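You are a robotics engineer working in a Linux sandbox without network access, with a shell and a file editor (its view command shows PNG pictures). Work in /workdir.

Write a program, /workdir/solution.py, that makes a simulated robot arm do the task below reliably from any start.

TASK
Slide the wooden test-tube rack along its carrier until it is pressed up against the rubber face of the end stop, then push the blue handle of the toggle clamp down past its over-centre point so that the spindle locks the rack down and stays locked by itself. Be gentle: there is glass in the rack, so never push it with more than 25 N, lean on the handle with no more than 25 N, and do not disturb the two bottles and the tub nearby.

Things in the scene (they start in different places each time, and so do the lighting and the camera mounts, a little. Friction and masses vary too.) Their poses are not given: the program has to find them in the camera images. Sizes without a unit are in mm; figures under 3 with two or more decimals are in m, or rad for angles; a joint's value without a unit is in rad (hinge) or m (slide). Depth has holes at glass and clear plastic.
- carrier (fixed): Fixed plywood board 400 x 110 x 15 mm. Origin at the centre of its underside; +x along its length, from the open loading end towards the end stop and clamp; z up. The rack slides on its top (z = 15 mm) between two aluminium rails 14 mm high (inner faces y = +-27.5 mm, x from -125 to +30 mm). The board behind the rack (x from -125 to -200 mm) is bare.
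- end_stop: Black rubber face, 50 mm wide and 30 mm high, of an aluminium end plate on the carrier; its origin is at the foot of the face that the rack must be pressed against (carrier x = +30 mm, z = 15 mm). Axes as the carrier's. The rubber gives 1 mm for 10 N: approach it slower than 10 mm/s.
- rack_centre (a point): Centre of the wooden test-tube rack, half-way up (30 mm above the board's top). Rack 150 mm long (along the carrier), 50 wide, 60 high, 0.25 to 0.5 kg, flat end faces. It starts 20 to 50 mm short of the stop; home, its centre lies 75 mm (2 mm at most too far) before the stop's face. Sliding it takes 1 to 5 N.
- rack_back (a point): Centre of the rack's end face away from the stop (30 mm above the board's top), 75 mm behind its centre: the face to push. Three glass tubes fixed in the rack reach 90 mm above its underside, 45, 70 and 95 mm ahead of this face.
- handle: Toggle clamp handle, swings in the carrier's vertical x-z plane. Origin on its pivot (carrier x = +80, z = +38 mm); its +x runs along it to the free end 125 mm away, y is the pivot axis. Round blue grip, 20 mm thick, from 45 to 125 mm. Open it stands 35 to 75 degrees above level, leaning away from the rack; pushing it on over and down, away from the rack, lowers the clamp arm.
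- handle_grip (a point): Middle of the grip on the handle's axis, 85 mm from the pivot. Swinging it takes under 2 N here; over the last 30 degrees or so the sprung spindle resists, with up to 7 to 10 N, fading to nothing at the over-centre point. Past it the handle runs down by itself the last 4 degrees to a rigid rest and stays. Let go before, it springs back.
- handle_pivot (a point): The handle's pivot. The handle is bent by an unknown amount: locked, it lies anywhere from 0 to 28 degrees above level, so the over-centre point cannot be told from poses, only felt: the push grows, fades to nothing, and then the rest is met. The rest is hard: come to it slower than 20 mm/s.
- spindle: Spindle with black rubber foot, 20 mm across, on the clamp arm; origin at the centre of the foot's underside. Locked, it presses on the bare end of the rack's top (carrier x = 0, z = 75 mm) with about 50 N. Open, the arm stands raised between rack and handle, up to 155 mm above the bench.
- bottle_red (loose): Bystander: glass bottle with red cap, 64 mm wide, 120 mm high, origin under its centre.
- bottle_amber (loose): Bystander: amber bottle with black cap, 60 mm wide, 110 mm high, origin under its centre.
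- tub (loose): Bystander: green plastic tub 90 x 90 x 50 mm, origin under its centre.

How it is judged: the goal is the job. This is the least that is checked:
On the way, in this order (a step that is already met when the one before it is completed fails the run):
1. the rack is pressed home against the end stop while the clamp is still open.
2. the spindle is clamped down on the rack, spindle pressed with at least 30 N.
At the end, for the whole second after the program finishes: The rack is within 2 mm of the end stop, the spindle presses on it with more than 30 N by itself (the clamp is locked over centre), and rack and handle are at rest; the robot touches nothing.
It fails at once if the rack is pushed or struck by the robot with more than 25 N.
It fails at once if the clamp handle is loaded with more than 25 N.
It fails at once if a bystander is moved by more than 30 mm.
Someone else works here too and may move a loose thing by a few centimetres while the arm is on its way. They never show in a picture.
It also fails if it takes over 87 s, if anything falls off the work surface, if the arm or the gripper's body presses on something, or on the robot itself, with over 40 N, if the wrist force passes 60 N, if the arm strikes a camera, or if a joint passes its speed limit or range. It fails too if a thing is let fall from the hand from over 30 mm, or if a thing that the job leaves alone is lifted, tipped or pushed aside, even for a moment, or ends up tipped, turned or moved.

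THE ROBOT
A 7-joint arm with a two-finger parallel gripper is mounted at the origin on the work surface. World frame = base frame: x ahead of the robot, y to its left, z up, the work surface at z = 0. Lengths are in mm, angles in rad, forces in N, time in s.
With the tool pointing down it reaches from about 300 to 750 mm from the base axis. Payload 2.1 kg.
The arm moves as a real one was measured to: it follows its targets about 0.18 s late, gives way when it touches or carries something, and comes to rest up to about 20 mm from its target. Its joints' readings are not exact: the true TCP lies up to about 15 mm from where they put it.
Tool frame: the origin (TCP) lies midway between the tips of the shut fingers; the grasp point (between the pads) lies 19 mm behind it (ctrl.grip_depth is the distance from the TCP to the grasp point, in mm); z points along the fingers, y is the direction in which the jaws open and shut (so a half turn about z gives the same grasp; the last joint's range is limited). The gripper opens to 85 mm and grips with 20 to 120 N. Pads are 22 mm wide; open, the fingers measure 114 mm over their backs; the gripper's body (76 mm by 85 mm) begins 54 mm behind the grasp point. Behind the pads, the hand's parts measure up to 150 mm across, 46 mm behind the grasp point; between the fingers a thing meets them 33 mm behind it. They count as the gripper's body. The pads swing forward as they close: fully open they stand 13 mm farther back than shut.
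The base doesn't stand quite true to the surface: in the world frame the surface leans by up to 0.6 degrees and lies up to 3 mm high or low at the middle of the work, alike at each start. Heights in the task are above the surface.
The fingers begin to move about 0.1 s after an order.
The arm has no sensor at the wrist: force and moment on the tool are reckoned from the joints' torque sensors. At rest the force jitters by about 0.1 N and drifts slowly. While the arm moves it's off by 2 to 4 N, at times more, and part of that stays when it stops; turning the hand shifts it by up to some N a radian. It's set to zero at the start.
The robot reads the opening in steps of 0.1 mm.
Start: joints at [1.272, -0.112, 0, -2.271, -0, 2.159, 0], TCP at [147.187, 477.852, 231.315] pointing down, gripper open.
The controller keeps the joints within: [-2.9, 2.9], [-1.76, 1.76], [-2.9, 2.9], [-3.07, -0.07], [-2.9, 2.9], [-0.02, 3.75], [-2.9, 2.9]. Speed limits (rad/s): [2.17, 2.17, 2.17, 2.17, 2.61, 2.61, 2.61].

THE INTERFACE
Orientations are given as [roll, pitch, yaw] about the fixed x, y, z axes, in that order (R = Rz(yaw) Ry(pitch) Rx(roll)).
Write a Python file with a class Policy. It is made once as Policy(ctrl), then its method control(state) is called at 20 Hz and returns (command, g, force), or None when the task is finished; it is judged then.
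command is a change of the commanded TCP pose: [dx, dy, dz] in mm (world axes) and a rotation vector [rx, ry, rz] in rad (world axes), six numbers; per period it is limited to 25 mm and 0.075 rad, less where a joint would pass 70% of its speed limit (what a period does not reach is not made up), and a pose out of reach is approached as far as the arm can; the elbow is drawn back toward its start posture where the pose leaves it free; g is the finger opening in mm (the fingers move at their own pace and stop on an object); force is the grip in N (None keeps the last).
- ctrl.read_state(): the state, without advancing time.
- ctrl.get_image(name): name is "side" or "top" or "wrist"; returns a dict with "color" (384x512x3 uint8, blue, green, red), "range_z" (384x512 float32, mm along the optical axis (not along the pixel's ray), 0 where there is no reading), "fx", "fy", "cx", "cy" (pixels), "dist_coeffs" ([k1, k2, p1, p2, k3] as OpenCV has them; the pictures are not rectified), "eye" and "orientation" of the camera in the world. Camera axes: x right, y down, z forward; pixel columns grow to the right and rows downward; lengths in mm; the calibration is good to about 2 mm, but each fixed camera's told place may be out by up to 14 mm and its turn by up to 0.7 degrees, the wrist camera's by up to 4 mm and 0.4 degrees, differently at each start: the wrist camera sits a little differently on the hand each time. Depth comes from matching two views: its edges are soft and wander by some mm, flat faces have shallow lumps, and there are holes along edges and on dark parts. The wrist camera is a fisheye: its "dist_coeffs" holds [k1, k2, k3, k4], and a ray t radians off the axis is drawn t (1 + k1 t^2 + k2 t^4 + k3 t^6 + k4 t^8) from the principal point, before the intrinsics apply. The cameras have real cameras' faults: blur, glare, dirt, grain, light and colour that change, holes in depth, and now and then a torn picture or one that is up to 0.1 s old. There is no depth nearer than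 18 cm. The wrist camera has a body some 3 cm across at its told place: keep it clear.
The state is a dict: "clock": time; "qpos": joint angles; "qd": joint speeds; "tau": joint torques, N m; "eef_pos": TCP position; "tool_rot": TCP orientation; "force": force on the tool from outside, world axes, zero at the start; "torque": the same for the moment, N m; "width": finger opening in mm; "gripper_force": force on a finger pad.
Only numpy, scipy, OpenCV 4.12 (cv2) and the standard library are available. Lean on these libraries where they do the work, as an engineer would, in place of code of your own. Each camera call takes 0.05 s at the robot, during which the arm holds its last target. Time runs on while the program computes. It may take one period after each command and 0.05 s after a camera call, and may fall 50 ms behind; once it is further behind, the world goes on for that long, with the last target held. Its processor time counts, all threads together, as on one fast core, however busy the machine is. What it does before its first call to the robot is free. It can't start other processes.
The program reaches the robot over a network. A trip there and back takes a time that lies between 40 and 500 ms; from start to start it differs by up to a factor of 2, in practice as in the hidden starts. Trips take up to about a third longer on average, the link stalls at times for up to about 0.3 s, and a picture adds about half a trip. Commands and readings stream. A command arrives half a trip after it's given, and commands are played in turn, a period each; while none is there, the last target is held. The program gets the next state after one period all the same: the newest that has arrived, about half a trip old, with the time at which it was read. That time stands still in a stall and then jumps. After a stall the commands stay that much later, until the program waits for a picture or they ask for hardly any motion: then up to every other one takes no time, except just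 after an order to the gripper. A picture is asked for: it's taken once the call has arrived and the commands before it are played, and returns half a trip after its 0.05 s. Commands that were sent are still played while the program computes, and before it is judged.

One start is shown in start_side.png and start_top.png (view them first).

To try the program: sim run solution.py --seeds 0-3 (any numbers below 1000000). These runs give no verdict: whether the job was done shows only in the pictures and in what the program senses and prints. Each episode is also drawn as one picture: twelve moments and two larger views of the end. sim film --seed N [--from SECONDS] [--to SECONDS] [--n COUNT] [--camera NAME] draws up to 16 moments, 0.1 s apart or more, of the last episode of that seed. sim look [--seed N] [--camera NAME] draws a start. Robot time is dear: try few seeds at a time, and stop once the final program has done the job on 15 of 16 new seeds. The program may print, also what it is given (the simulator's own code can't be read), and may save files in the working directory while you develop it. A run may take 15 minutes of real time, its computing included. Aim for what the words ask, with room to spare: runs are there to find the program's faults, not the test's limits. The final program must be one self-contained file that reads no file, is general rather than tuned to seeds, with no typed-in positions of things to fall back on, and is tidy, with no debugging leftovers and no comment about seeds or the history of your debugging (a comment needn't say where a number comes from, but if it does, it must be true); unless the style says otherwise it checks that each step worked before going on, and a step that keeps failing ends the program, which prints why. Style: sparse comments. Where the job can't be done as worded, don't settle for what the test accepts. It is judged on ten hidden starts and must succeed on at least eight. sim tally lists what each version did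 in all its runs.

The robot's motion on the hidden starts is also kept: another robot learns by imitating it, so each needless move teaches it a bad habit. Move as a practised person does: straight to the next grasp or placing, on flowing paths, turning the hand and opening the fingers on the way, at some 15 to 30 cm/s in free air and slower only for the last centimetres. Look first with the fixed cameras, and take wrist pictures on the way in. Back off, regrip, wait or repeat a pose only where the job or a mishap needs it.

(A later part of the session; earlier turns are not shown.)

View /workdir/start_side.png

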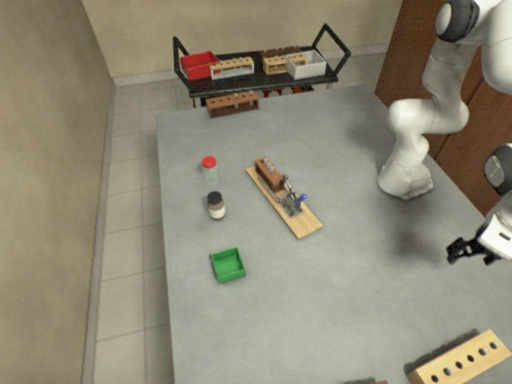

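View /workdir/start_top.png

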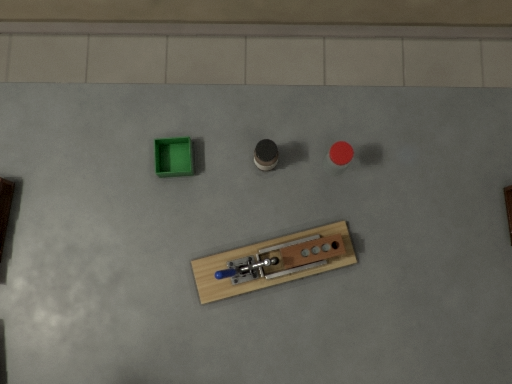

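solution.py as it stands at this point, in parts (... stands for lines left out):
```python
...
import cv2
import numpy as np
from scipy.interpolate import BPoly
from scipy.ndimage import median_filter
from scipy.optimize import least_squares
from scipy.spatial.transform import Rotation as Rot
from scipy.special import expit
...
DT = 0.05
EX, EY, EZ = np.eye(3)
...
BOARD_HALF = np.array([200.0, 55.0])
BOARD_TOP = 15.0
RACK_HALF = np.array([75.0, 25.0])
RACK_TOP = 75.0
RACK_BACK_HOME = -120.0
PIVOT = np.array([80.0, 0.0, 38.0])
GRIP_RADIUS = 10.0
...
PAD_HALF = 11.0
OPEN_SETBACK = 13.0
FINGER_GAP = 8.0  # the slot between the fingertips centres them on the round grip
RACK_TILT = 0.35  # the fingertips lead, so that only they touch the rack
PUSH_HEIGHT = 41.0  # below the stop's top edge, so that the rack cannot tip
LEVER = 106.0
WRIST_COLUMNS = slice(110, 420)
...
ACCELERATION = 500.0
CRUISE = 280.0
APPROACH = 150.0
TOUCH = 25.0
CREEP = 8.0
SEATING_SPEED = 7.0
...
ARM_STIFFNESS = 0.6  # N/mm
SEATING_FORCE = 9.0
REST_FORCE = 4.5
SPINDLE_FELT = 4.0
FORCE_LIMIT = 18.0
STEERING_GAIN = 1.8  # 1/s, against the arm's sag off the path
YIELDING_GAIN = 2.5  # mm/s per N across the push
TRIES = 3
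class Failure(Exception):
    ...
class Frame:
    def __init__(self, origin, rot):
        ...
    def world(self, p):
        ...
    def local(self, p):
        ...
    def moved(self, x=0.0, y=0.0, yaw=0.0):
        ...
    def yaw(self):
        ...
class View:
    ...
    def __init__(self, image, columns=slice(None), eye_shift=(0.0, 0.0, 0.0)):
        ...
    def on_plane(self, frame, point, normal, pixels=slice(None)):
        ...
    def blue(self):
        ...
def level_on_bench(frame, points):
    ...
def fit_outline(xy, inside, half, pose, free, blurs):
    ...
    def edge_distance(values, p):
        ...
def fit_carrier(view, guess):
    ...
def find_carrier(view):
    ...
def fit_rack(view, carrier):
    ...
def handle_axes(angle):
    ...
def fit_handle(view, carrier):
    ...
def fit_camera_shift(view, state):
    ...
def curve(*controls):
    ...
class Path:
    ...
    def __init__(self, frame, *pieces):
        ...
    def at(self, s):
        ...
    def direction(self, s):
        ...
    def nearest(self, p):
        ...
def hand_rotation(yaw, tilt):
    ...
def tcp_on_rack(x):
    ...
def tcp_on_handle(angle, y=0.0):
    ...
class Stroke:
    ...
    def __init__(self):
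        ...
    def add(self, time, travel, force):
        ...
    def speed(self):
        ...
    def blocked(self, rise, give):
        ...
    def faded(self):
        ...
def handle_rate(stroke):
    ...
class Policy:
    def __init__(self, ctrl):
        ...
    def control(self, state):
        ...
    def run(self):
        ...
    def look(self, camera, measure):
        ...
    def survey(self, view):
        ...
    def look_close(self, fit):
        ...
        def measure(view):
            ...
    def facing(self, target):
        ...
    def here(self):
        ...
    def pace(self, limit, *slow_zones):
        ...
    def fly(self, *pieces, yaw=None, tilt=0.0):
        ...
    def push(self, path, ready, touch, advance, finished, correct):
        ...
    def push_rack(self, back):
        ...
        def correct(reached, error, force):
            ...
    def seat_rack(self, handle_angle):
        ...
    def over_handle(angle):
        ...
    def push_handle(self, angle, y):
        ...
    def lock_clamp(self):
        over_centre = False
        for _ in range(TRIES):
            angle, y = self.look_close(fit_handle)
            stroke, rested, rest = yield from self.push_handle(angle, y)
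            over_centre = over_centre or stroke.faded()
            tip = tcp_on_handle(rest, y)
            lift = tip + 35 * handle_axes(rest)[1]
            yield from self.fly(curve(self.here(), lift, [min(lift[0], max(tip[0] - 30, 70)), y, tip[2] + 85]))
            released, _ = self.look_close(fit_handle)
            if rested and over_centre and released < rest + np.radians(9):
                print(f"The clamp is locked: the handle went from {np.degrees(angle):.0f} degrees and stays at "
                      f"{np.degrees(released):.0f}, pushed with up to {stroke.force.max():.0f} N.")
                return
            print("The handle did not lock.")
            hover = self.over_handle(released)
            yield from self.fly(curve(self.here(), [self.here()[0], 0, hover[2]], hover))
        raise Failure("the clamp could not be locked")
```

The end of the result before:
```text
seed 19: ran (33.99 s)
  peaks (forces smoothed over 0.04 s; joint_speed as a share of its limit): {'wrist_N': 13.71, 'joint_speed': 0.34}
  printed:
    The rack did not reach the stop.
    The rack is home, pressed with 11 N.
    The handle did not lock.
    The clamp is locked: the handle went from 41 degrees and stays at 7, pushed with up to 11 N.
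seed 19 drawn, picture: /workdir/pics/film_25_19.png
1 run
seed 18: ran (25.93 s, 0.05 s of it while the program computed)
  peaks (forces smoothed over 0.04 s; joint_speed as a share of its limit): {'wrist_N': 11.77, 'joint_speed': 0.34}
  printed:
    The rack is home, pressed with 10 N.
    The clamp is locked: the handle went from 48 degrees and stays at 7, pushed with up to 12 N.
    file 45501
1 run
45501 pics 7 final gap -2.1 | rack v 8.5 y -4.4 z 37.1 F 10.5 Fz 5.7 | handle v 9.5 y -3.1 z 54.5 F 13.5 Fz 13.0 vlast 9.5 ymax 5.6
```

```bash
cd /workdir; sed -i 's/lift = tip + 35 \* handle_axes(rest)\[1\]/lift = tip + 35 * handle_axes(min(rest, 0.6))[1]/' solution.py; cat solution.py; awk 'length>120' solution.py
```

```bash
cd /workdir; sim run solution.py --seeds 100-107
```

```text
"""Push the test-tube rack home against its end stop, then lock the toggle clamp."""
import cv2
import numpy as np
from scipy.interpolate import BPoly
from scipy.ndimage import median_filter
from scipy.optimize import least_squares
from scipy.spatial.transform import Rotation as Rot
from scipy.special import expit

cv2.setNumThreads(1)

DT = 0.05
EX, EY, EZ = np.eye(3)

# Fixture geometry, mm, in the carrier's frame.
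BOARD_HALF = np.array([200.0, 55.0])
BOARD_TOP = 15.0
RACK_HALF = np.array([75.0, 25.0])
RACK_TOP = 75.0
RACK_BACK_HOME = -120.0
PIVOT = np.array([80.0, 0.0, 38.0])
GRIP_RADIUS = 10.0

# Hand.
PAD_HALF = 11.0
OPEN_SETBACK = 13.0
FINGER_GAP = 8.0  # the slot between the fingertips centres them on the round grip
RACK_TILT = 0.35  # the fingertips lead, so that only they touch the rack
PUSH_HEIGHT = 41.0  # below the stop's top edge, so that the rack cannot tip
LEVER = 106.0
WRIST_COLUMNS = slice(110, 420)

# Motion, mm and s.
ACCELERATION = 500.0
CRUISE = 280.0
APPROACH = 150.0
TOUCH = 25.0
CREEP = 8.0
SEATING_SPEED = 7.0

# Forces, N.
ARM_STIFFNESS = 0.6  # N/mm
SEATING_FORCE = 9.0
REST_FORCE = 4.5
SPINDLE_FELT = 4.0
FORCE_LIMIT = 18.0

STEERING_GAIN = 1.8  # 1/s, against the arm's sag off the path
YIELDING_GAIN = 2.5  # mm/s per N across the push
TRIES = 3


class Failure(Exception):
    pass


class Frame:
    def __init__(self, origin, rot):
        self.origin, self.rot = np.asarray(origin, float), rot

    def world(self, p):
        return self.origin + p @ self.rot.T

    def local(self, p):
        return (p - self.origin) @ self.rot

    def moved(self, x=0.0, y=0.0, yaw=0.0):
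        return Frame(self.world(np.array([x, y, 0.0])), self.rot @ Rot.from_euler("z", yaw).as_matrix())

    @property
    def yaw(self):
        return np.arctan2(self.rot[1, 0], self.rot[0, 0])


class View:
    """One picture as world rays and points, within a window of pixel columns."""

    def __init__(self, image, columns=slice(None), eye_shift=(0.0, 0.0, 0.0)):
        matrix = np.array([[image["fx"], 0, image["cx"]], [0, image["fy"], image["cy"]], [0, 0, 1]])
        coeffs = np.asarray(image["dist_coeffs"], float)
        height, width = image["range_z"].shape
        pixels = np.dstack(np.meshgrid(np.arange(width)[columns], np.arange(height))).astype(np.float32)
        undistort = cv2.fisheye.undistortPoints if len(coeffs) == 4 else cv2.undistortPoints
        flat = undistort(pixels.reshape(-1, 1, 2), matrix, coeffs).reshape(-1, 2)
        self.shape = pixels.shape[:2]
        self.rot = Rot.from_euler("xyz", image["orientation"]).as_matrix()
        self.eye = image["eye"] + self.rot @ eye_shift
        self.rays = np.c_[flat, np.ones(len(flat))] @ self.rot.T
        depth = image["range_z"][:, columns].ravel()
        self.valid = depth > 0
        self.points = self.eye + self.rays * depth[:, None]
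        self.color = image["color"][:, columns].reshape(-1, 3).astype(np.float32)

    def on_plane(self, frame, point, normal, pixels=slice(None)):
        """Where the pixels' rays meet a plane, all in the frame's coordinates."""
        eye, rays = frame.local(self.eye), self.rays[pixels] @ frame.rot
        return eye + rays * ((point - eye) @ normal / (rays @ normal))[:, None]

    def blue(self):
        b, g, r = self.color.T
        return (b > 1.25 * g + 4) & (b > 1.1 * r)


def level_on_bench(frame, points):
    """Set the frame down on the dominant plane among its local points."""
    points = points[abs(points[:, 2]) < 45]
    if len(points) < 1000:
        raise Failure("the bench is not in view")
    points = points[::max(1, len(points) // 3000)]
    a, z = np.c_[points[:, :2], np.ones(len(points))], points[:, 2]
    plane = np.array([0, 0, np.median(z)])
    for band in (20, 10, 6, 4, 4):
        keep = abs(a @ plane - z) < band
        plane = np.linalg.lstsq(a[keep], z[keep], rcond=None)[0]
    tip = Rot.from_rotvec([plane[1], -plane[0], 0]).as_matrix()
    return Frame(frame.world(plane[2] * EZ), frame.rot @ tip)


def fit_outline(xy, inside, half, pose, free, blurs):
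    """Fit a rectangle's [x, y, yaw] to labelled points; also returns the share that disagree near its edge."""
    pose = np.array(pose, float)

    def edge_distance(values, p):
        pose[free] = values
        c, s = np.cos(pose[2]), np.sin(pose[2])
        q = abs((p - pose[:2]) @ np.array([[c, -s], [s, c]])) - half
        return np.maximum(q[:, 0], q[:, 1])

    for blur in blurs:
        near = np.flatnonzero(abs(edge_distance(pose[free], xy)) < 5 * blur + 3)
        if len(near) < 100:
            return pose, 1.0
        near = near[::max(1, len(near) // 2500)]
        p, label = xy[near], inside[near]
        pose[free] = least_squares(lambda v: expit(-edge_distance(v, p) / blur) - label, pose[free],
                                   x_scale=np.array([1, 1, 0.01])[free], xtol=1e-3, ftol=1e-4, max_nfev=15).x
    return pose, np.mean((edge_distance(pose[free], p) < 0) != label)


def fit_carrier(view, guess):
    p = guess.local(view.points)
    beside = view.valid & (abs(p[:, 0]) < 290) & (abs(p[:, 1]) < 170) & (abs(p[:, 1]) > 85)
    frame = level_on_bench(guess, p[beside])
    z = frame.local(view.points)[:, 2]
    low = np.flatnonzero(view.valid & (abs(z - 8) < 15) & (abs(p[:, 0]) < 290) & (abs(p[:, 1]) < 120))
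    xy = view.on_plane(frame, BOARD_TOP * EZ, EZ, low)[:, :2]
    pose, misfit = fit_outline(xy, z[low] > BOARD_TOP / 2, BOARD_HALF, [0, 0, 0], [0, 1, 2], (10, 4, 1.5))
    if misfit > 0.2:
        raise Failure("the carrier's outline does not fit the picture")
    return frame.moved(*pose)


def find_carrier(view):
    """Search the overhead picture for a board-sized raised patch that carries a blue grip."""
    reach = np.hypot(view.points[:, 0], view.points[:, 1])
    bench = level_on_bench(Frame(np.zeros(3), np.eye(3)), view.points[view.valid & (reach < 850)])
    p = bench.local(view.points)
    z = np.where(view.valid, p[:, 2], 0).astype(np.float32)
    raised = cv2.medianBlur(z.reshape(view.shape), 5) > BOARD_TOP / 2
    _, labels, stats, _ = cv2.connectedComponentsWithStats(raised.astype(np.uint8))
    blue = view.blue()
    for i in 1 + np.argsort(-stats[1:, cv2.CC_STAT_AREA])[:12]:
        patch = (labels.ravel() == i) & view.valid
        board, grip = p[patch & (abs(z - BOARD_TOP) < 6), :2], p[patch & blue & (z > 50), :2]
        if len(board) < 500 or len(grip) < 10:
            continue
        centre, size, angle = cv2.minAreaRect(board.astype(np.float32))
        if abs(max(size) - 2 * BOARD_HALF[0]) > 50 or abs(min(size) - 2 * BOARD_HALF[1]) > 50:
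            continue
        yaw = np.radians(angle if size[0] > size[1] else angle + 90)
        if (np.median(grip, axis=0) - centre) @ [np.cos(yaw), np.sin(yaw)] < 0:
            yaw += np.pi
        return fit_carrier(view, bench.moved(*centre, yaw))
    raise Failure("the carrier was not found")


def fit_rack(view, carrier):
    """Carrier x of the rack's back face."""
    p = carrier.local(view.points)
    near = np.flatnonzero(view.valid & (abs(p[:, 0] + 150) < 130) & (abs(p[:, 1]) < 60) & (p[:, 2] < RACK_TOP + 6))
    xy = view.on_plane(carrier, RACK_TOP * EZ, EZ, near)[:, :2]
    xy[:, 0] = np.maximum(xy[:, 0], p[near, 0])  # seen from behind, the face itself is in view
    top = p[near, 2] > (RACK_TOP + BOARD_TOP) / 2
    rear = (xy[:, 0] < -60) & (abs(xy[:, 1]) < 20)
    if np.sum(rear & top) < 50:
        raise Failure("the rack was not found")
    back = np.percentile(xy[rear & top, 0], 2)
    rear &= xy[:, 0] < back + 10
    pose, misfit = fit_outline(xy[rear], top[rear], RACK_HALF * [1, 4], [back + RACK_HALF[0], 0, 0], [0], (3, 1.5))
    back = pose[0] - RACK_HALF[0]
    if misfit > 0.25 or not -70 < back - RACK_BACK_HOME < 10:
        raise Failure("the rack's back face was not found")
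    return back


def handle_axes(angle):
    """Unit vectors along the handle and out of its upper side."""
    c, s = np.cos(angle), np.sin(angle)
    return np.array([c, 0, s]), np.array([-s, 0, c])


def fit_handle(view, carrier):
    """The handle's angle above level and the carrier y of its grip."""
    blue = np.flatnonzero(view.blue())
    p = carrier.local(view.points[blue]) - PIVOT
    radius = np.hypot(p[:, 0], p[:, 2])
    p = p[view.valid[blue] & (p[:, 0] > -10) & (abs(p[:, 1]) < 20) & (p[:, 2] > -10) & (radius > 55) & (radius < 125)]
    if len(p) < 15:
        raise Failure("the blue handle was not found")
    ridge = p[abs(p[:, 1] - np.median(p[:, 1])) < 5]
    angle = np.median(np.arctan2(ridge[:, 2], ridge[:, 0])
                      - np.arcsin(0.9 * GRIP_RADIUS / np.hypot(ridge[:, 0], ridge[:, 2])))
    along, out = handle_axes(angle)
    q = view.on_plane(carrier, PIVOT, out, blue) - PIVOT
    y = q[(abs(q[:, 1]) < 25) & (abs(q @ along - 95) < 30), 1]
    if len(y) < 15:
        raise Failure("the blue handle's grip is hidden")
    return angle, np.mean(np.percentile(y, [5, 95]))


def fit_camera_shift(view, state):
    """The shift, in camera axes, that lines the wrist camera up with the open fingertips (holes in its depth)."""
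    tool = Frame(state["eef_pos"], Rot.from_euler("xyz", state["tool_rot"]).as_matrix())
    holes = cv2.morphologyEx((~view.valid).reshape(view.shape).astype(np.uint8), cv2.MORPH_OPEN, np.ones((3, 3)))
    p = view.on_plane(tool, -OPEN_SETBACK * EZ, EZ, holes.ravel() > 0)[:, :2]
    errors = []
    for side in (-1, 1):
        q = p - [-PAD_HALF, side * (state["width"] / 2 + 4)]
        q = q[np.all(abs(q) < 12, axis=1)]
        if len(q) < 30:
            raise Failure("the fingertips are not in the wrist picture")
        edge = np.percentile(q[:, 0], 2)
        errors.append([edge, q[q[:, 0] < edge + 3, 1].mean()])
    if abs(errors[0][0] - errors[1][0]) > 3 or np.linalg.norm(np.mean(errors, axis=0)) > 9:
        raise Failure("the fingertips are unclear in the wrist picture")
    return -view.rot.T @ tool.rot[:, :2] @ np.mean(errors, axis=0)


def curve(*controls):
    return BPoly(np.array(controls, float)[:, None, :], [0, 1])(np.linspace(0, 1, 80))


class Path:
    """Pieces of polyline in a frame, addressed in the world by distance along them."""

    def __init__(self, frame, *pieces):
        self.points = frame.world(np.vstack(pieces))
        self.marks = np.r_[0, np.cumsum(np.linalg.norm(np.diff(self.points, axis=0), axis=1))]
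        self.ends = self.marks[np.cumsum([len(p) for p in pieces]) - 1]
        self.length = self.marks[-1]
        self.fine_marks = np.arange(0, self.length + 0.1, 0.1)
        self.fine = self.at(self.fine_marks).T

    def at(self, s):
        return np.array([np.interp(s, self.marks, c) for c in self.points.T])

    def direction(self, s):
        step = self.at(s + 1) - self.at(s - 1)
        return step / np.linalg.norm(step)

    def nearest(self, p):
        return self.fine_marks[np.argmin(np.sum((self.fine - p) ** 2, axis=1))]


def hand_rotation(yaw, tilt):
    """Jaws across the carrier, camera ahead, fingertips leading by the tilt."""
    return Rot.from_euler("ZY", [yaw, np.pi - tilt])


def tcp_on_rack(x):
    return np.array([x, 0, PUSH_HEIGHT]) - PAD_HALF * handle_axes(RACK_TILT)[0]


def tcp_on_handle(angle, y=0.0):
    along, out = handle_axes(angle)
    sink = np.sqrt(GRIP_RADIUS ** 2 - (FINGER_GAP / 2) ** 2)
    return PIVOT + y * EY + LEVER * along + sink * out - PAD_HALF * EX


class Stroke:
    """The record of one push: time, travel and resisting force."""

    def __init__(self):
        self.time, self.travel, self.force = np.empty((3, 0))

    def add(self, time, travel, force):
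        if len(self.time) == 0 or time > self.time[-1]:
            self.time = np.append(self.time, time)
            self.travel = np.append(self.travel, travel)
            self.force = np.append(self.force, force)

    def speed(self):
        return (self.travel[-1] - self.travel[-3]) / (self.time[-1] - self.time[-3])

    def blocked(self, rise, give):
        """Whether the force has lately risen by so much over so little travel."""
        if len(self.time) < 10 or np.ptp(self.travel[-8:]) > give / 2:
            return False
        level = np.median(self.force[-3:])
        here = self.force[self.travel > self.travel.max() - give]
        return self.travel[-1] > self.travel.max() - give and level - np.mean(np.sort(here)[:3]) > rise

    def faded(self):
        """Whether the force has peaked and then fallen away."""
        smooth = median_filter(self.force, 5, mode="nearest")
        return len(smooth) > 0 and np.max(np.maximum.accumulate(smooth) - smooth) > SPINDLE_FELT


def handle_rate(stroke):
    """Speed of the target along the handle's arc.

    The arm is a soft spring: as the spindle's resistance fades it would leap onto the rest,
    so the target is drawn back at the rate at which the resistance falls.
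    """
    loaded = np.flatnonzero(median_filter(stroke.force, 5, mode="nearest") > SPINDLE_FELT)
    if len(loaded) == 0:
        return TOUCH
    travel, force = stroke.travel[loaded[0]:] - stroke.travel[-1], stroke.force[loaded[0]:]
    if np.ptp(travel) < 10:
        return 0.8 * TOUCH
    recent = travel > -25
    _, slope, level = np.polyfit(travel[recent], force[recent], 2)
    if slope > 0 and not stroke.faded():
        return min(0.8 * TOUCH, CREEP + 25 * slope)
    speed = stroke.speed()
    slope = np.clip(slope, -1.1, 0) if level > 1.0 else 0.0
    return CREEP + 0.7 * slope / ARM_STIFFNESS * max(speed, CREEP / 2) + 0.3 * (CREEP - speed)


class Policy:
    def __init__(self, ctrl):
        self.ctrl = ctrl
        self.state = ctrl.read_state()
        self.sent = np.array(self.state["eef_pos"], float)
        self.sent_rot = Rot.from_euler("xyz", self.state["tool_rot"])
        self.goal, self.trim, self.speed = self.sent.copy(), np.zeros(3), 0.0
        self.yaw, self.tilt = self.state["tool_rot"][2] + np.pi, 0.0
        self.eye_shift = np.zeros(3)
        self.carrier = None
        self.job = self.run()

    def control(self, state):
        self.state = state
        try:
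            next(self.job)
        except StopIteration:
            return None
        except Failure as failure:
            print("Giving up:", failure)
            return None
        step = self.goal + self.trim - self.sent
        step *= 24.0 / max(24.0, np.linalg.norm(step))
        turn = (hand_rotation(self.yaw, self.tilt) * self.sent_rot.inv()).as_rotvec()
        turn *= 0.07 / max(0.07, np.linalg.norm(turn))
        self.sent = self.sent + step
        self.sent_rot = Rot.from_rotvec(turn) * self.sent_rot
        return np.r_[step, turn], FINGER_GAP, 40.0

    def run(self):
        try:
            self.eye_shift = self.look("wrist", lambda view: fit_camera_shift(view, self.state))
        except Failure as failure:
            print("Using the wrist camera's told place:", failure)
        back, angle = self.look("top", self.survey)
        hover = np.array([back - 55, 0, 135])
        yaw = self.facing(self.carrier.world(hover))
        yield from self.fly(curve(self.here(), [back - 20, 0, 260], hover), yaw=yaw, tilt=RACK_TILT)
        yield from self.seat_rack(angle)
        yield from self.lock_clamp()

    def look(self, camera, measure):
        for attempt in range(TRIES + 1):
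            image = self.ctrl.get_image(camera)
            try:
                return measure(View(image, WRIST_COLUMNS, self.eye_shift) if camera == "wrist" else View(image))
            except Failure:
                if attempt == TRIES:
                    raise

    def survey(self, view):
        carrier = find_carrier(view)
        # The bench's known level is better than the overhead camera's measure of it.
        self.carrier = Frame(carrier.origin * [1, 1, 0], Rot.from_euler("z", carrier.yaw).as_matrix())
        return fit_rack(view, carrier), fit_handle(view, carrier)[0]

    def look_close(self, fit):
        """Locate the carrier afresh from the wrist, which cancels the arm's own error here, then measure a part."""
        def measure(view):
            self.carrier = fit_carrier(view, self.carrier)
            return fit(view, self.carrier)
        return self.look("wrist", measure)

    def facing(self, target):
        """The hand's yaw along the carrier, reached by the turn that keeps the last joint nearest mid-range."""
        q = self.state["qpos"]
        unturned = q[6] + np.arctan2(target[1], target[0]) - q[0]
        last_joint = (unturned + self.yaw - self.carrier.yaw + np.pi) % (2 * np.pi) - np.pi
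        return self.yaw + unturned - last_joint

    def here(self):
        return self.carrier.local(self.goal)

    def pace(self, limit, *slow_zones):
        """Distance for this period, braking in time for each (distance ahead, speed there)."""
        for ahead, speed in slow_zones:
            limit = min(limit, np.sqrt(speed ** 2 + 1.5 * ACCELERATION * max(ahead - self.speed * DT, 0)))
        self.speed = min(limit, self.speed + ACCELERATION * DT)
        return self.speed * DT

    def fly(self, *pieces, yaw=None, tilt=0.0):
        path = Path(self.carrier, *pieces)
        start = np.array([self.yaw, self.tilt])
        turn = np.array([self.yaw if yaw is None else yaw, tilt]) - start
        trim, s, self.speed = self.trim, 0.0, 0.0
        while s < path.length:
            s = min(path.length, s + self.pace(CRUISE, (path.length - s, TOUCH)))
            self.goal = path.at(s)
            self.yaw, self.tilt = start + turn * s / path.length
            self.trim = trim * (1 - s / path.length)
            yield
        self.speed = 0.0

    def push(self, path, ready, touch, advance, finished, correct):
        """Follow a path into contact; returns the stroke and whether it ended as wanted.

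        The force reading is zeroed on the last free stretch, since it shifts with the arm's pose and motion.
        """
        stroke, free, s = Stroke(), [self.state["force"]], 0.0
        deadline = self.state["clock"] + 22
        while s < path.length and self.state["clock"] < deadline:
            reached = path.nearest(self.state["eef_pos"])
            error = path.at(reached) - self.state["eef_pos"]
            force = self.state["force"] - np.median(free[-7:], axis=0)
            if np.linalg.norm(force) > FORCE_LIMIT or (reached > touch and np.linalg.norm(error) > 18):
                break
            if reached > touch - 4:
                stroke.add(self.state["clock"], reached, -force @ path.direction(reached))
                if finished(stroke):
                    return stroke, True
            elif np.linalg.norm(force) < 6:
                free.append(self.state["force"])
            self.trim = np.clip(self.trim + DT * correct(reached, error, force), -15, 15)
            s += self.pace(APPROACH, (ready - s, TOUCH)) if s < ready else advance(s, stroke)
            self.goal = path.at(s)
            yield
        return stroke, False

    def push_rack(self, back):
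        """Returns whether the rack was pressed home, and a point just behind it."""
        back = min(back, RACK_BACK_HOME)
        behind = tcp_on_rack(back - 26)
        path = Path(self.carrier, curve(self.here(), behind + 40 * EZ, behind, tcp_on_rack(back - 14)),
                    [tcp_on_rack(back)], [tcp_on_rack(RACK_BACK_HOME)], [tcp_on_rack(RACK_BACK_HOME + 50)])
        ready, touch, home = path.ends[:3]

        def correct(reached, error, force):
            if reached < home - 5:
                return STEERING_GAIN * error * (reached > ready - 15)
            across = force @ self.carrier.rot * [0, 1, 1]
            return self.carrier.rot @ (YIELDING_GAIN * (across - np.clip(across, -2, 2)))

        stroke, stopped = yield from self.push(
            path, ready, touch, lambda s, _: self.pace(TOUCH, (home - 6 - s, SEATING_SPEED)),
            lambda stroke: stroke.blocked(SEATING_FORCE, 2.5), correct)
        reached = path.nearest(self.state["eef_pos"])
        seated = stopped and (-5 < reached - home < 11 or touch > home - 3)
        if seated:
            print(f"The rack is home, pressed with {stroke.force[-1]:.0f} N.")
        return seated, self.carrier.local(path.at(max(0, reached - 8)))

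    def seat_rack(self, handle_angle):
        for _ in range(TRIES):
            seated, clear = yield from self.push_rack(self.look_close(fit_rack))
            # Straight back until the spring in the arm is spent, so as not to lift the rack.
            back_off = [self.here(), clear]
            if seated:
                rise = [clear - 35 * EX, [clear[0] - 20, 0, 200], [-40, 0, 210], self.over_handle(handle_angle)]
                yield from self.fly(back_off, curve(clear, *rise))
                return
            print("The rack did not reach the stop.")
            yield from self.fly(back_off, curve(clear, clear - 30 * EX, [clear[0] - 35, 0, 135]), tilt=RACK_TILT)
        raise Failure("the rack could not be pushed home")

    @staticmethod
    def over_handle(angle):
        return np.array([max(tcp_on_handle(angle)[0] - 25, 70), 0, 200])

    def push_handle(self, angle, y):
        """Returns the stroke, whether it met a hard rest, and the angle at which it ended."""
        first, last = angle + 14 / LEVER, -0.4
        start = tcp_on_handle(first, y)
        lead_in = start + 25 * handle_axes(min(first, 0.6))[1]
        arc = [tcp_on_handle(a, y) for a in np.linspace(first, last, 200)]
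        path = Path(self.carrier, curve(self.here(), lead_in, start), arc)
        ready, touch = path.ends[0], path.ends[0] + 14
        stroke, rested = yield from self.push(
            path, ready, touch, lambda _, stroke: self.pace(handle_rate(stroke)),
            lambda stroke: stroke.blocked(REST_FORCE, 1.5),
            lambda reached, error, _: STEERING_GAIN * error * (10 < reached < touch))
        return stroke, rested, np.interp(path.nearest(self.state["eef_pos"]), path.ends, [first, last])

    def lock_clamp(self):
        over_centre = False
        for _ in range(TRIES):
            angle, y = self.look_close(fit_handle)
            stroke, rested, rest = yield from self.push_handle(angle, y)
            over_centre = over_centre or stroke.faded()
            tip = tcp_on_handle(rest, y)
            lift = tip + 35 * handle_axes(min(rest, 0.6))[1]
            yield from self.fly(curve(self.here(), lift, [min(lift[0], max(tip[0] - 30, 70)), y, tip[2] + 85]))
            released, _ = self.look_close(fit_handle)
            if rested and over_centre and released < rest + np.radians(9):
                print(f"The clamp is locked: the handle went from {np.degrees(angle):.0f} degrees and stays at "
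                      f"{np.degrees(released):.0f}, pushed with up to {stroke.force.max():.0f} N.")
                return
            print("The handle did not lock.")
            hover = self.over_handle(released)
            yield from self.fly(curve(self.here(), [self.here()[0], 0, hover[2]], hover))
        raise Failure("the clamp could not be locked")
```

```text
seed 100: ran (24.96 s, 0.1 s of it while the program computed)
  peaks (forces smoothed over 0.04 s; joint_speed as a share of its limit): {'wrist_N': 11.21, 'joint_speed': 0.33}
  printed:
    The rack is home, pressed with 10 N.
    The clamp is locked: the handle went from 54 degrees and stays at 16, pushed with up to 9 N.
seed 101: ran (27.81 s)
  peaks (forces smoothed over 0.04 s; joint_speed as a share of its limit): {'wrist_N': 11.93, 'joint_speed': 0.32}
  printed:
    The rack is home, pressed with 9 N.
    The clamp is locked: the handle went from 67 degrees and stays at 20, pushed with up to 10 N.
seed 102: ran (25.42 s)
  peaks (forces smoothed over 0.04 s; joint_speed as a share of its limit): {'wrist_N': 11.31, 'joint_speed': 0.33}
  printed:
    The rack is home, pressed with 11 N.
    The clamp is locked: the handle went from 56 degrees and stays at 11, pushed with up to 12 N.
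seed 103: ran (26.74 s, 0.11 s of it while the program computed)
  peaks (forces smoothed over 0.04 s; joint_speed as a share of its limit): {'wrist_N': 11.39, 'joint_speed': 0.33}
  printed:
    The rack is home, pressed with 11 N.
    The clamp is locked: the handle went from 51 degrees and stays at 5, pushed with up to 11 N.
seed 104: ran (25.6 s)
  peaks (forces smoothed over 0.04 s; joint_speed as a share of its limit): {'wrist_N': 10.83, 'joint_speed': 0.33}
  printed:
    The rack is home, pressed with 10 N.
    The clamp is locked: the handle went from 53 degrees and stays at 9, pushed with up to 9 N.
seed 105: ran (26.57 s)
  peaks (forces smoothed over 0.04 s; joint_speed as a share of its limit): {'wrist_N': 12.33, 'joint_speed': 0.31}
  printed:
    The rack is home, pressed with 10 N.
    The clamp is locked: the handle went from 47 degrees and stays at 6, pushed with up to 11 N.
seed 106: ran (25.4 s)
  peaks (forces smoothed over 0.04 s; joint_speed as a share of its limit): {'wrist_N': 10.75, 'joint_speed': 0.32}
  printed:
    The rack is home, pressed with 9 N.
    The clamp is locked: the handle went from 59 degrees and stays at 16, pushed with up to 10 N.
seed 107: ran (26.16 s, 0.07 s of it while the program computed)
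  peaks (forces smoothed over 0.04 s; joint_speed as a share of its limit): {'wrist_N': 10.95, 'joint_speed': 0.3}
  printed:
    The rack is home, pressed with 10 N.
    The clamp is locked: the handle went from 52 degrees and stays at 13, pushed with up to 11 N.
seed 100 drawn, picture: /workdir/pics/film_34_100.png
seed 101 drawn, picture: /workdir/pics/film_34_101.png
seed 102 drawn, picture: /workdir/pics/film_34_102.png
seed 103 drawn, picture: /workdir/pics/film_34_103.png
seed 104 drawn, picture: /workdir/pics/film_34_104.png
seed 105 drawn, picture: /workdir/pics/film_34_105.png
seed 106 drawn, picture: /workdir/pics/film_34_106.png
seed 107 drawn, picture: /workdir/pics/film_34_107.png
8 run
```

```bash
cd /workdir; sim run solution.py --seeds 108-115; sim tally
```

View /workdir/pics/film_34_101.png

```text
seed 108: ran (26.72 s, 0.07 s of it while the program computed)
  peaks (forces smoothed over 0.04 s; joint_speed as a share of its limit): {'wrist_N': 11.7, 'joint_speed': 0.32}
  printed:
    The rack is home, pressed with 11 N.
    The clamp is locked: the handle went from 65 degrees and stays at 24, pushed with up to 10 N.
seed 109: ran (26.26 s)
  peaks (forces smoothed over 0.04 s; joint_speed as a share of its limit): {'wrist_N': 11.69, 'joint_speed': 0.33}
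  printed:
    The rack is home, pressed with 12 N.
    The clamp is locked: the handle went from 56 degrees and stays at 10, pushed with up to 10 N.
seed 110: ran (27.17 s)
  peaks (forces smoothed over 0.04 s; joint_speed as a share of its limit): {'wrist_N': 11.02, 'joint_speed': 0.31}
  printed:
    The rack is home, pressed with 11 N.
    The clamp is locked: the handle went from 54 degrees and stays at 15, pushed with up to 11 N.
seed 111: ran (25.12 s)
  peaks (forces smoothed over 0.04 s; joint_speed as a share of its limit): {'wrist_N': 11.21, 'joint_speed': 0.34}
  printed:
    The rack is home, pressed with 11 N.
    The clamp is locked: the handle went from 47 degrees and stays at 5, pushed with up to 10 N.
seed 112: ran (26.58 s)
  peaks (forces smoothed over 0.04 s; joint_speed as a share of its limit): {'wrist_N': 11.39, 'joint_speed': 0.36}
  printed:
    The rack is home, pressed with 8 N.
    The clamp is locked: the handle went from 64 degrees and stays at 21, pushed with up to 11 N.
seed 113: ran (25.77 s)
  peaks (forces smoothed over 0.04 s; joint_speed as a share of its limit): {'wrist_N': 11.06, 'joint_speed': 0.33}
  printed:
    The rack is home, pressed with 10 N.
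    The clamp is locked: the handle went from 47 degrees and stays at 2, pushed with up to 10 N.
seed 114: ran (25.52 s)
  peaks (forces smoothed over 0.04 s; joint_speed as a share of its limit): {'wrist_N': 11.46, 'joint_speed': 0.34}
  printed:
    The rack is home, pressed with 10 N.
    The clamp is locked: the handle went from 55 degrees and stays at 16, pushed with up to 11 N.
seed 115: ran (26.8 s)
  peaks (forces smoothed over 0.04 s; joint_speed as a share of its limit): {'wrist_N': 11.41, 'joint_speed': 0.32}
  printed:
    The rack is home, pressed with 12 N.
    The clamp is locked: the handle went from 47 degrees and stays at 4, pushed with up to 11 N.
seed 108 drawn, picture: /workdir/pics/film_42_108.png
seed 109 drawn, picture: /workdir/pics/film_42_109.png
seed 110 drawn, picture: /workdir/pics/film_42_110.png
seed 111 drawn, picture: /workdir/pics/film_42_111.png
seed 112 drawn, picture: /workdir/pics/film_42_112.png
seed 113 drawn, picture: /workdir/pics/film_42_113.png
seed 114 drawn, picture: /workdir/pics/film_42_114.png
seed 115 drawn, picture: /workdir/pics/film_42_115.png
8 run
version 1, dev/cap.py: 6 runs, on seeds 0-5; peak wrist force 0 N, highest fall 0 mm, largest shift of a thing to be left alone 0 mm
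version 2, dev/e1.py: 2 runs, on seeds 0-1; peak wrist force 13 N, highest fall 0 mm, largest shift of a thing to be left alone 0 mm
version 3, dev/logged.py: 2 runs, on seeds 0-1; peak wrist force 16 N, highest fall 0 mm, largest shift of a thing to be left alone 0 mm
version 4, dev/logged.py: 4 runs, on seeds 0-3; peak wrist force 12 N, highest fall 0 mm, largest shift of a thing to be left alone 0 mm
version 5, dev/logged.py: 6 runs, on seeds 10-15; peak wrist force 17 N, highest fall 0 mm, largest shift of a thing to be left alone 0 mm
version 6, dev/logged.py: 4 runs, on seeds 15-18; peak wrist force 15 N, highest fall 0 mm, largest shift of a thing to be left alone 0 mm
version 7, dev/fault.py: 1 runs, on seeds 19; peak wrist force 14 N, highest fall 0 mm, largest shift of a thing to be left alone 0 mm
version 8, dev/logged.py: 1 runs, on seeds 18; peak wrist force 12 N, highest fall 0 mm, largest shift of a thing to be left alone 0 mm
version 9, solution.py as it stands: 16 runs, on seeds 100-115; peak wrist force 12 N, highest fall 0 mm, largest shift of a thing to be left alone 0 mm
```

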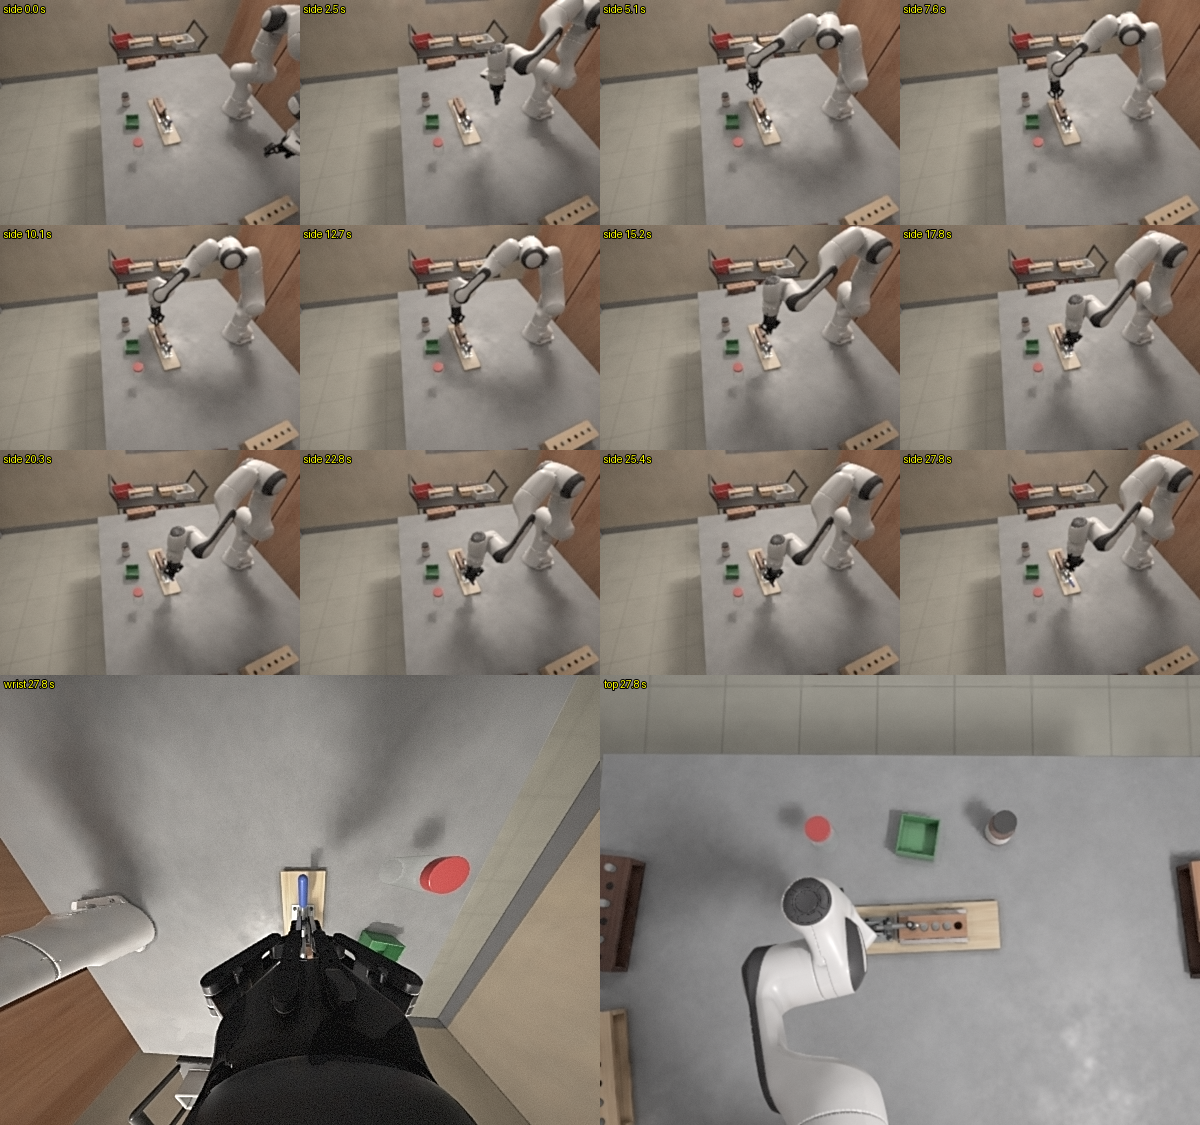

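```bash
cd /workdir; python3 - <<'E'
import cv2,glob,numpy as np
t=[]
for s in range(100,116):
    im=cv2.imread(glob.glob(f'pics/film_*_{s}.png')[0]); a=cv2.resize(im[850:1040,830:1060],None,fx=1.35,fy=1.35,interpolation=cv2.INTER_CUBIC); b=cv2.resize(im[840:960,275:330],(110,a.shape[0]))
    c=np.hstack([a,b]); cv2.putText(c,str(s),(4,16),0,.55,(0,255,255),2); t.append(c)
cv2.imwrite('dev/a.png',np.vstack([np.hstack(t[i:i+4]) for i in range(0,16,4)]))
E
```

View /workdir/dev/a.png

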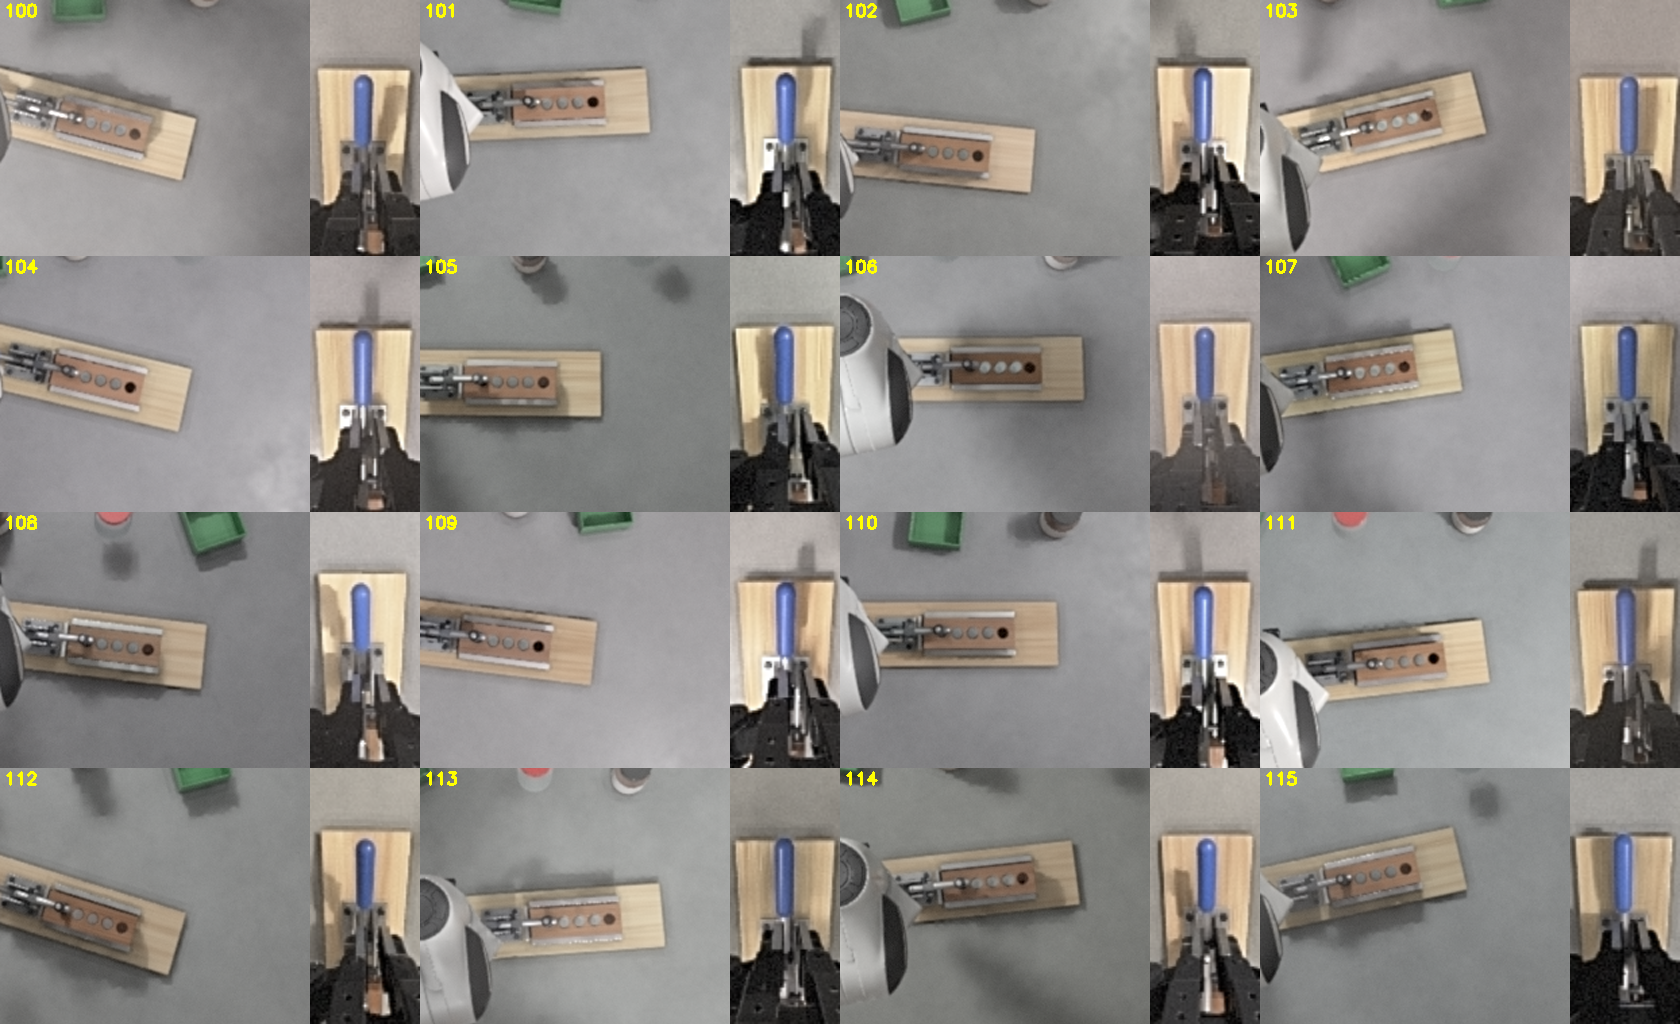

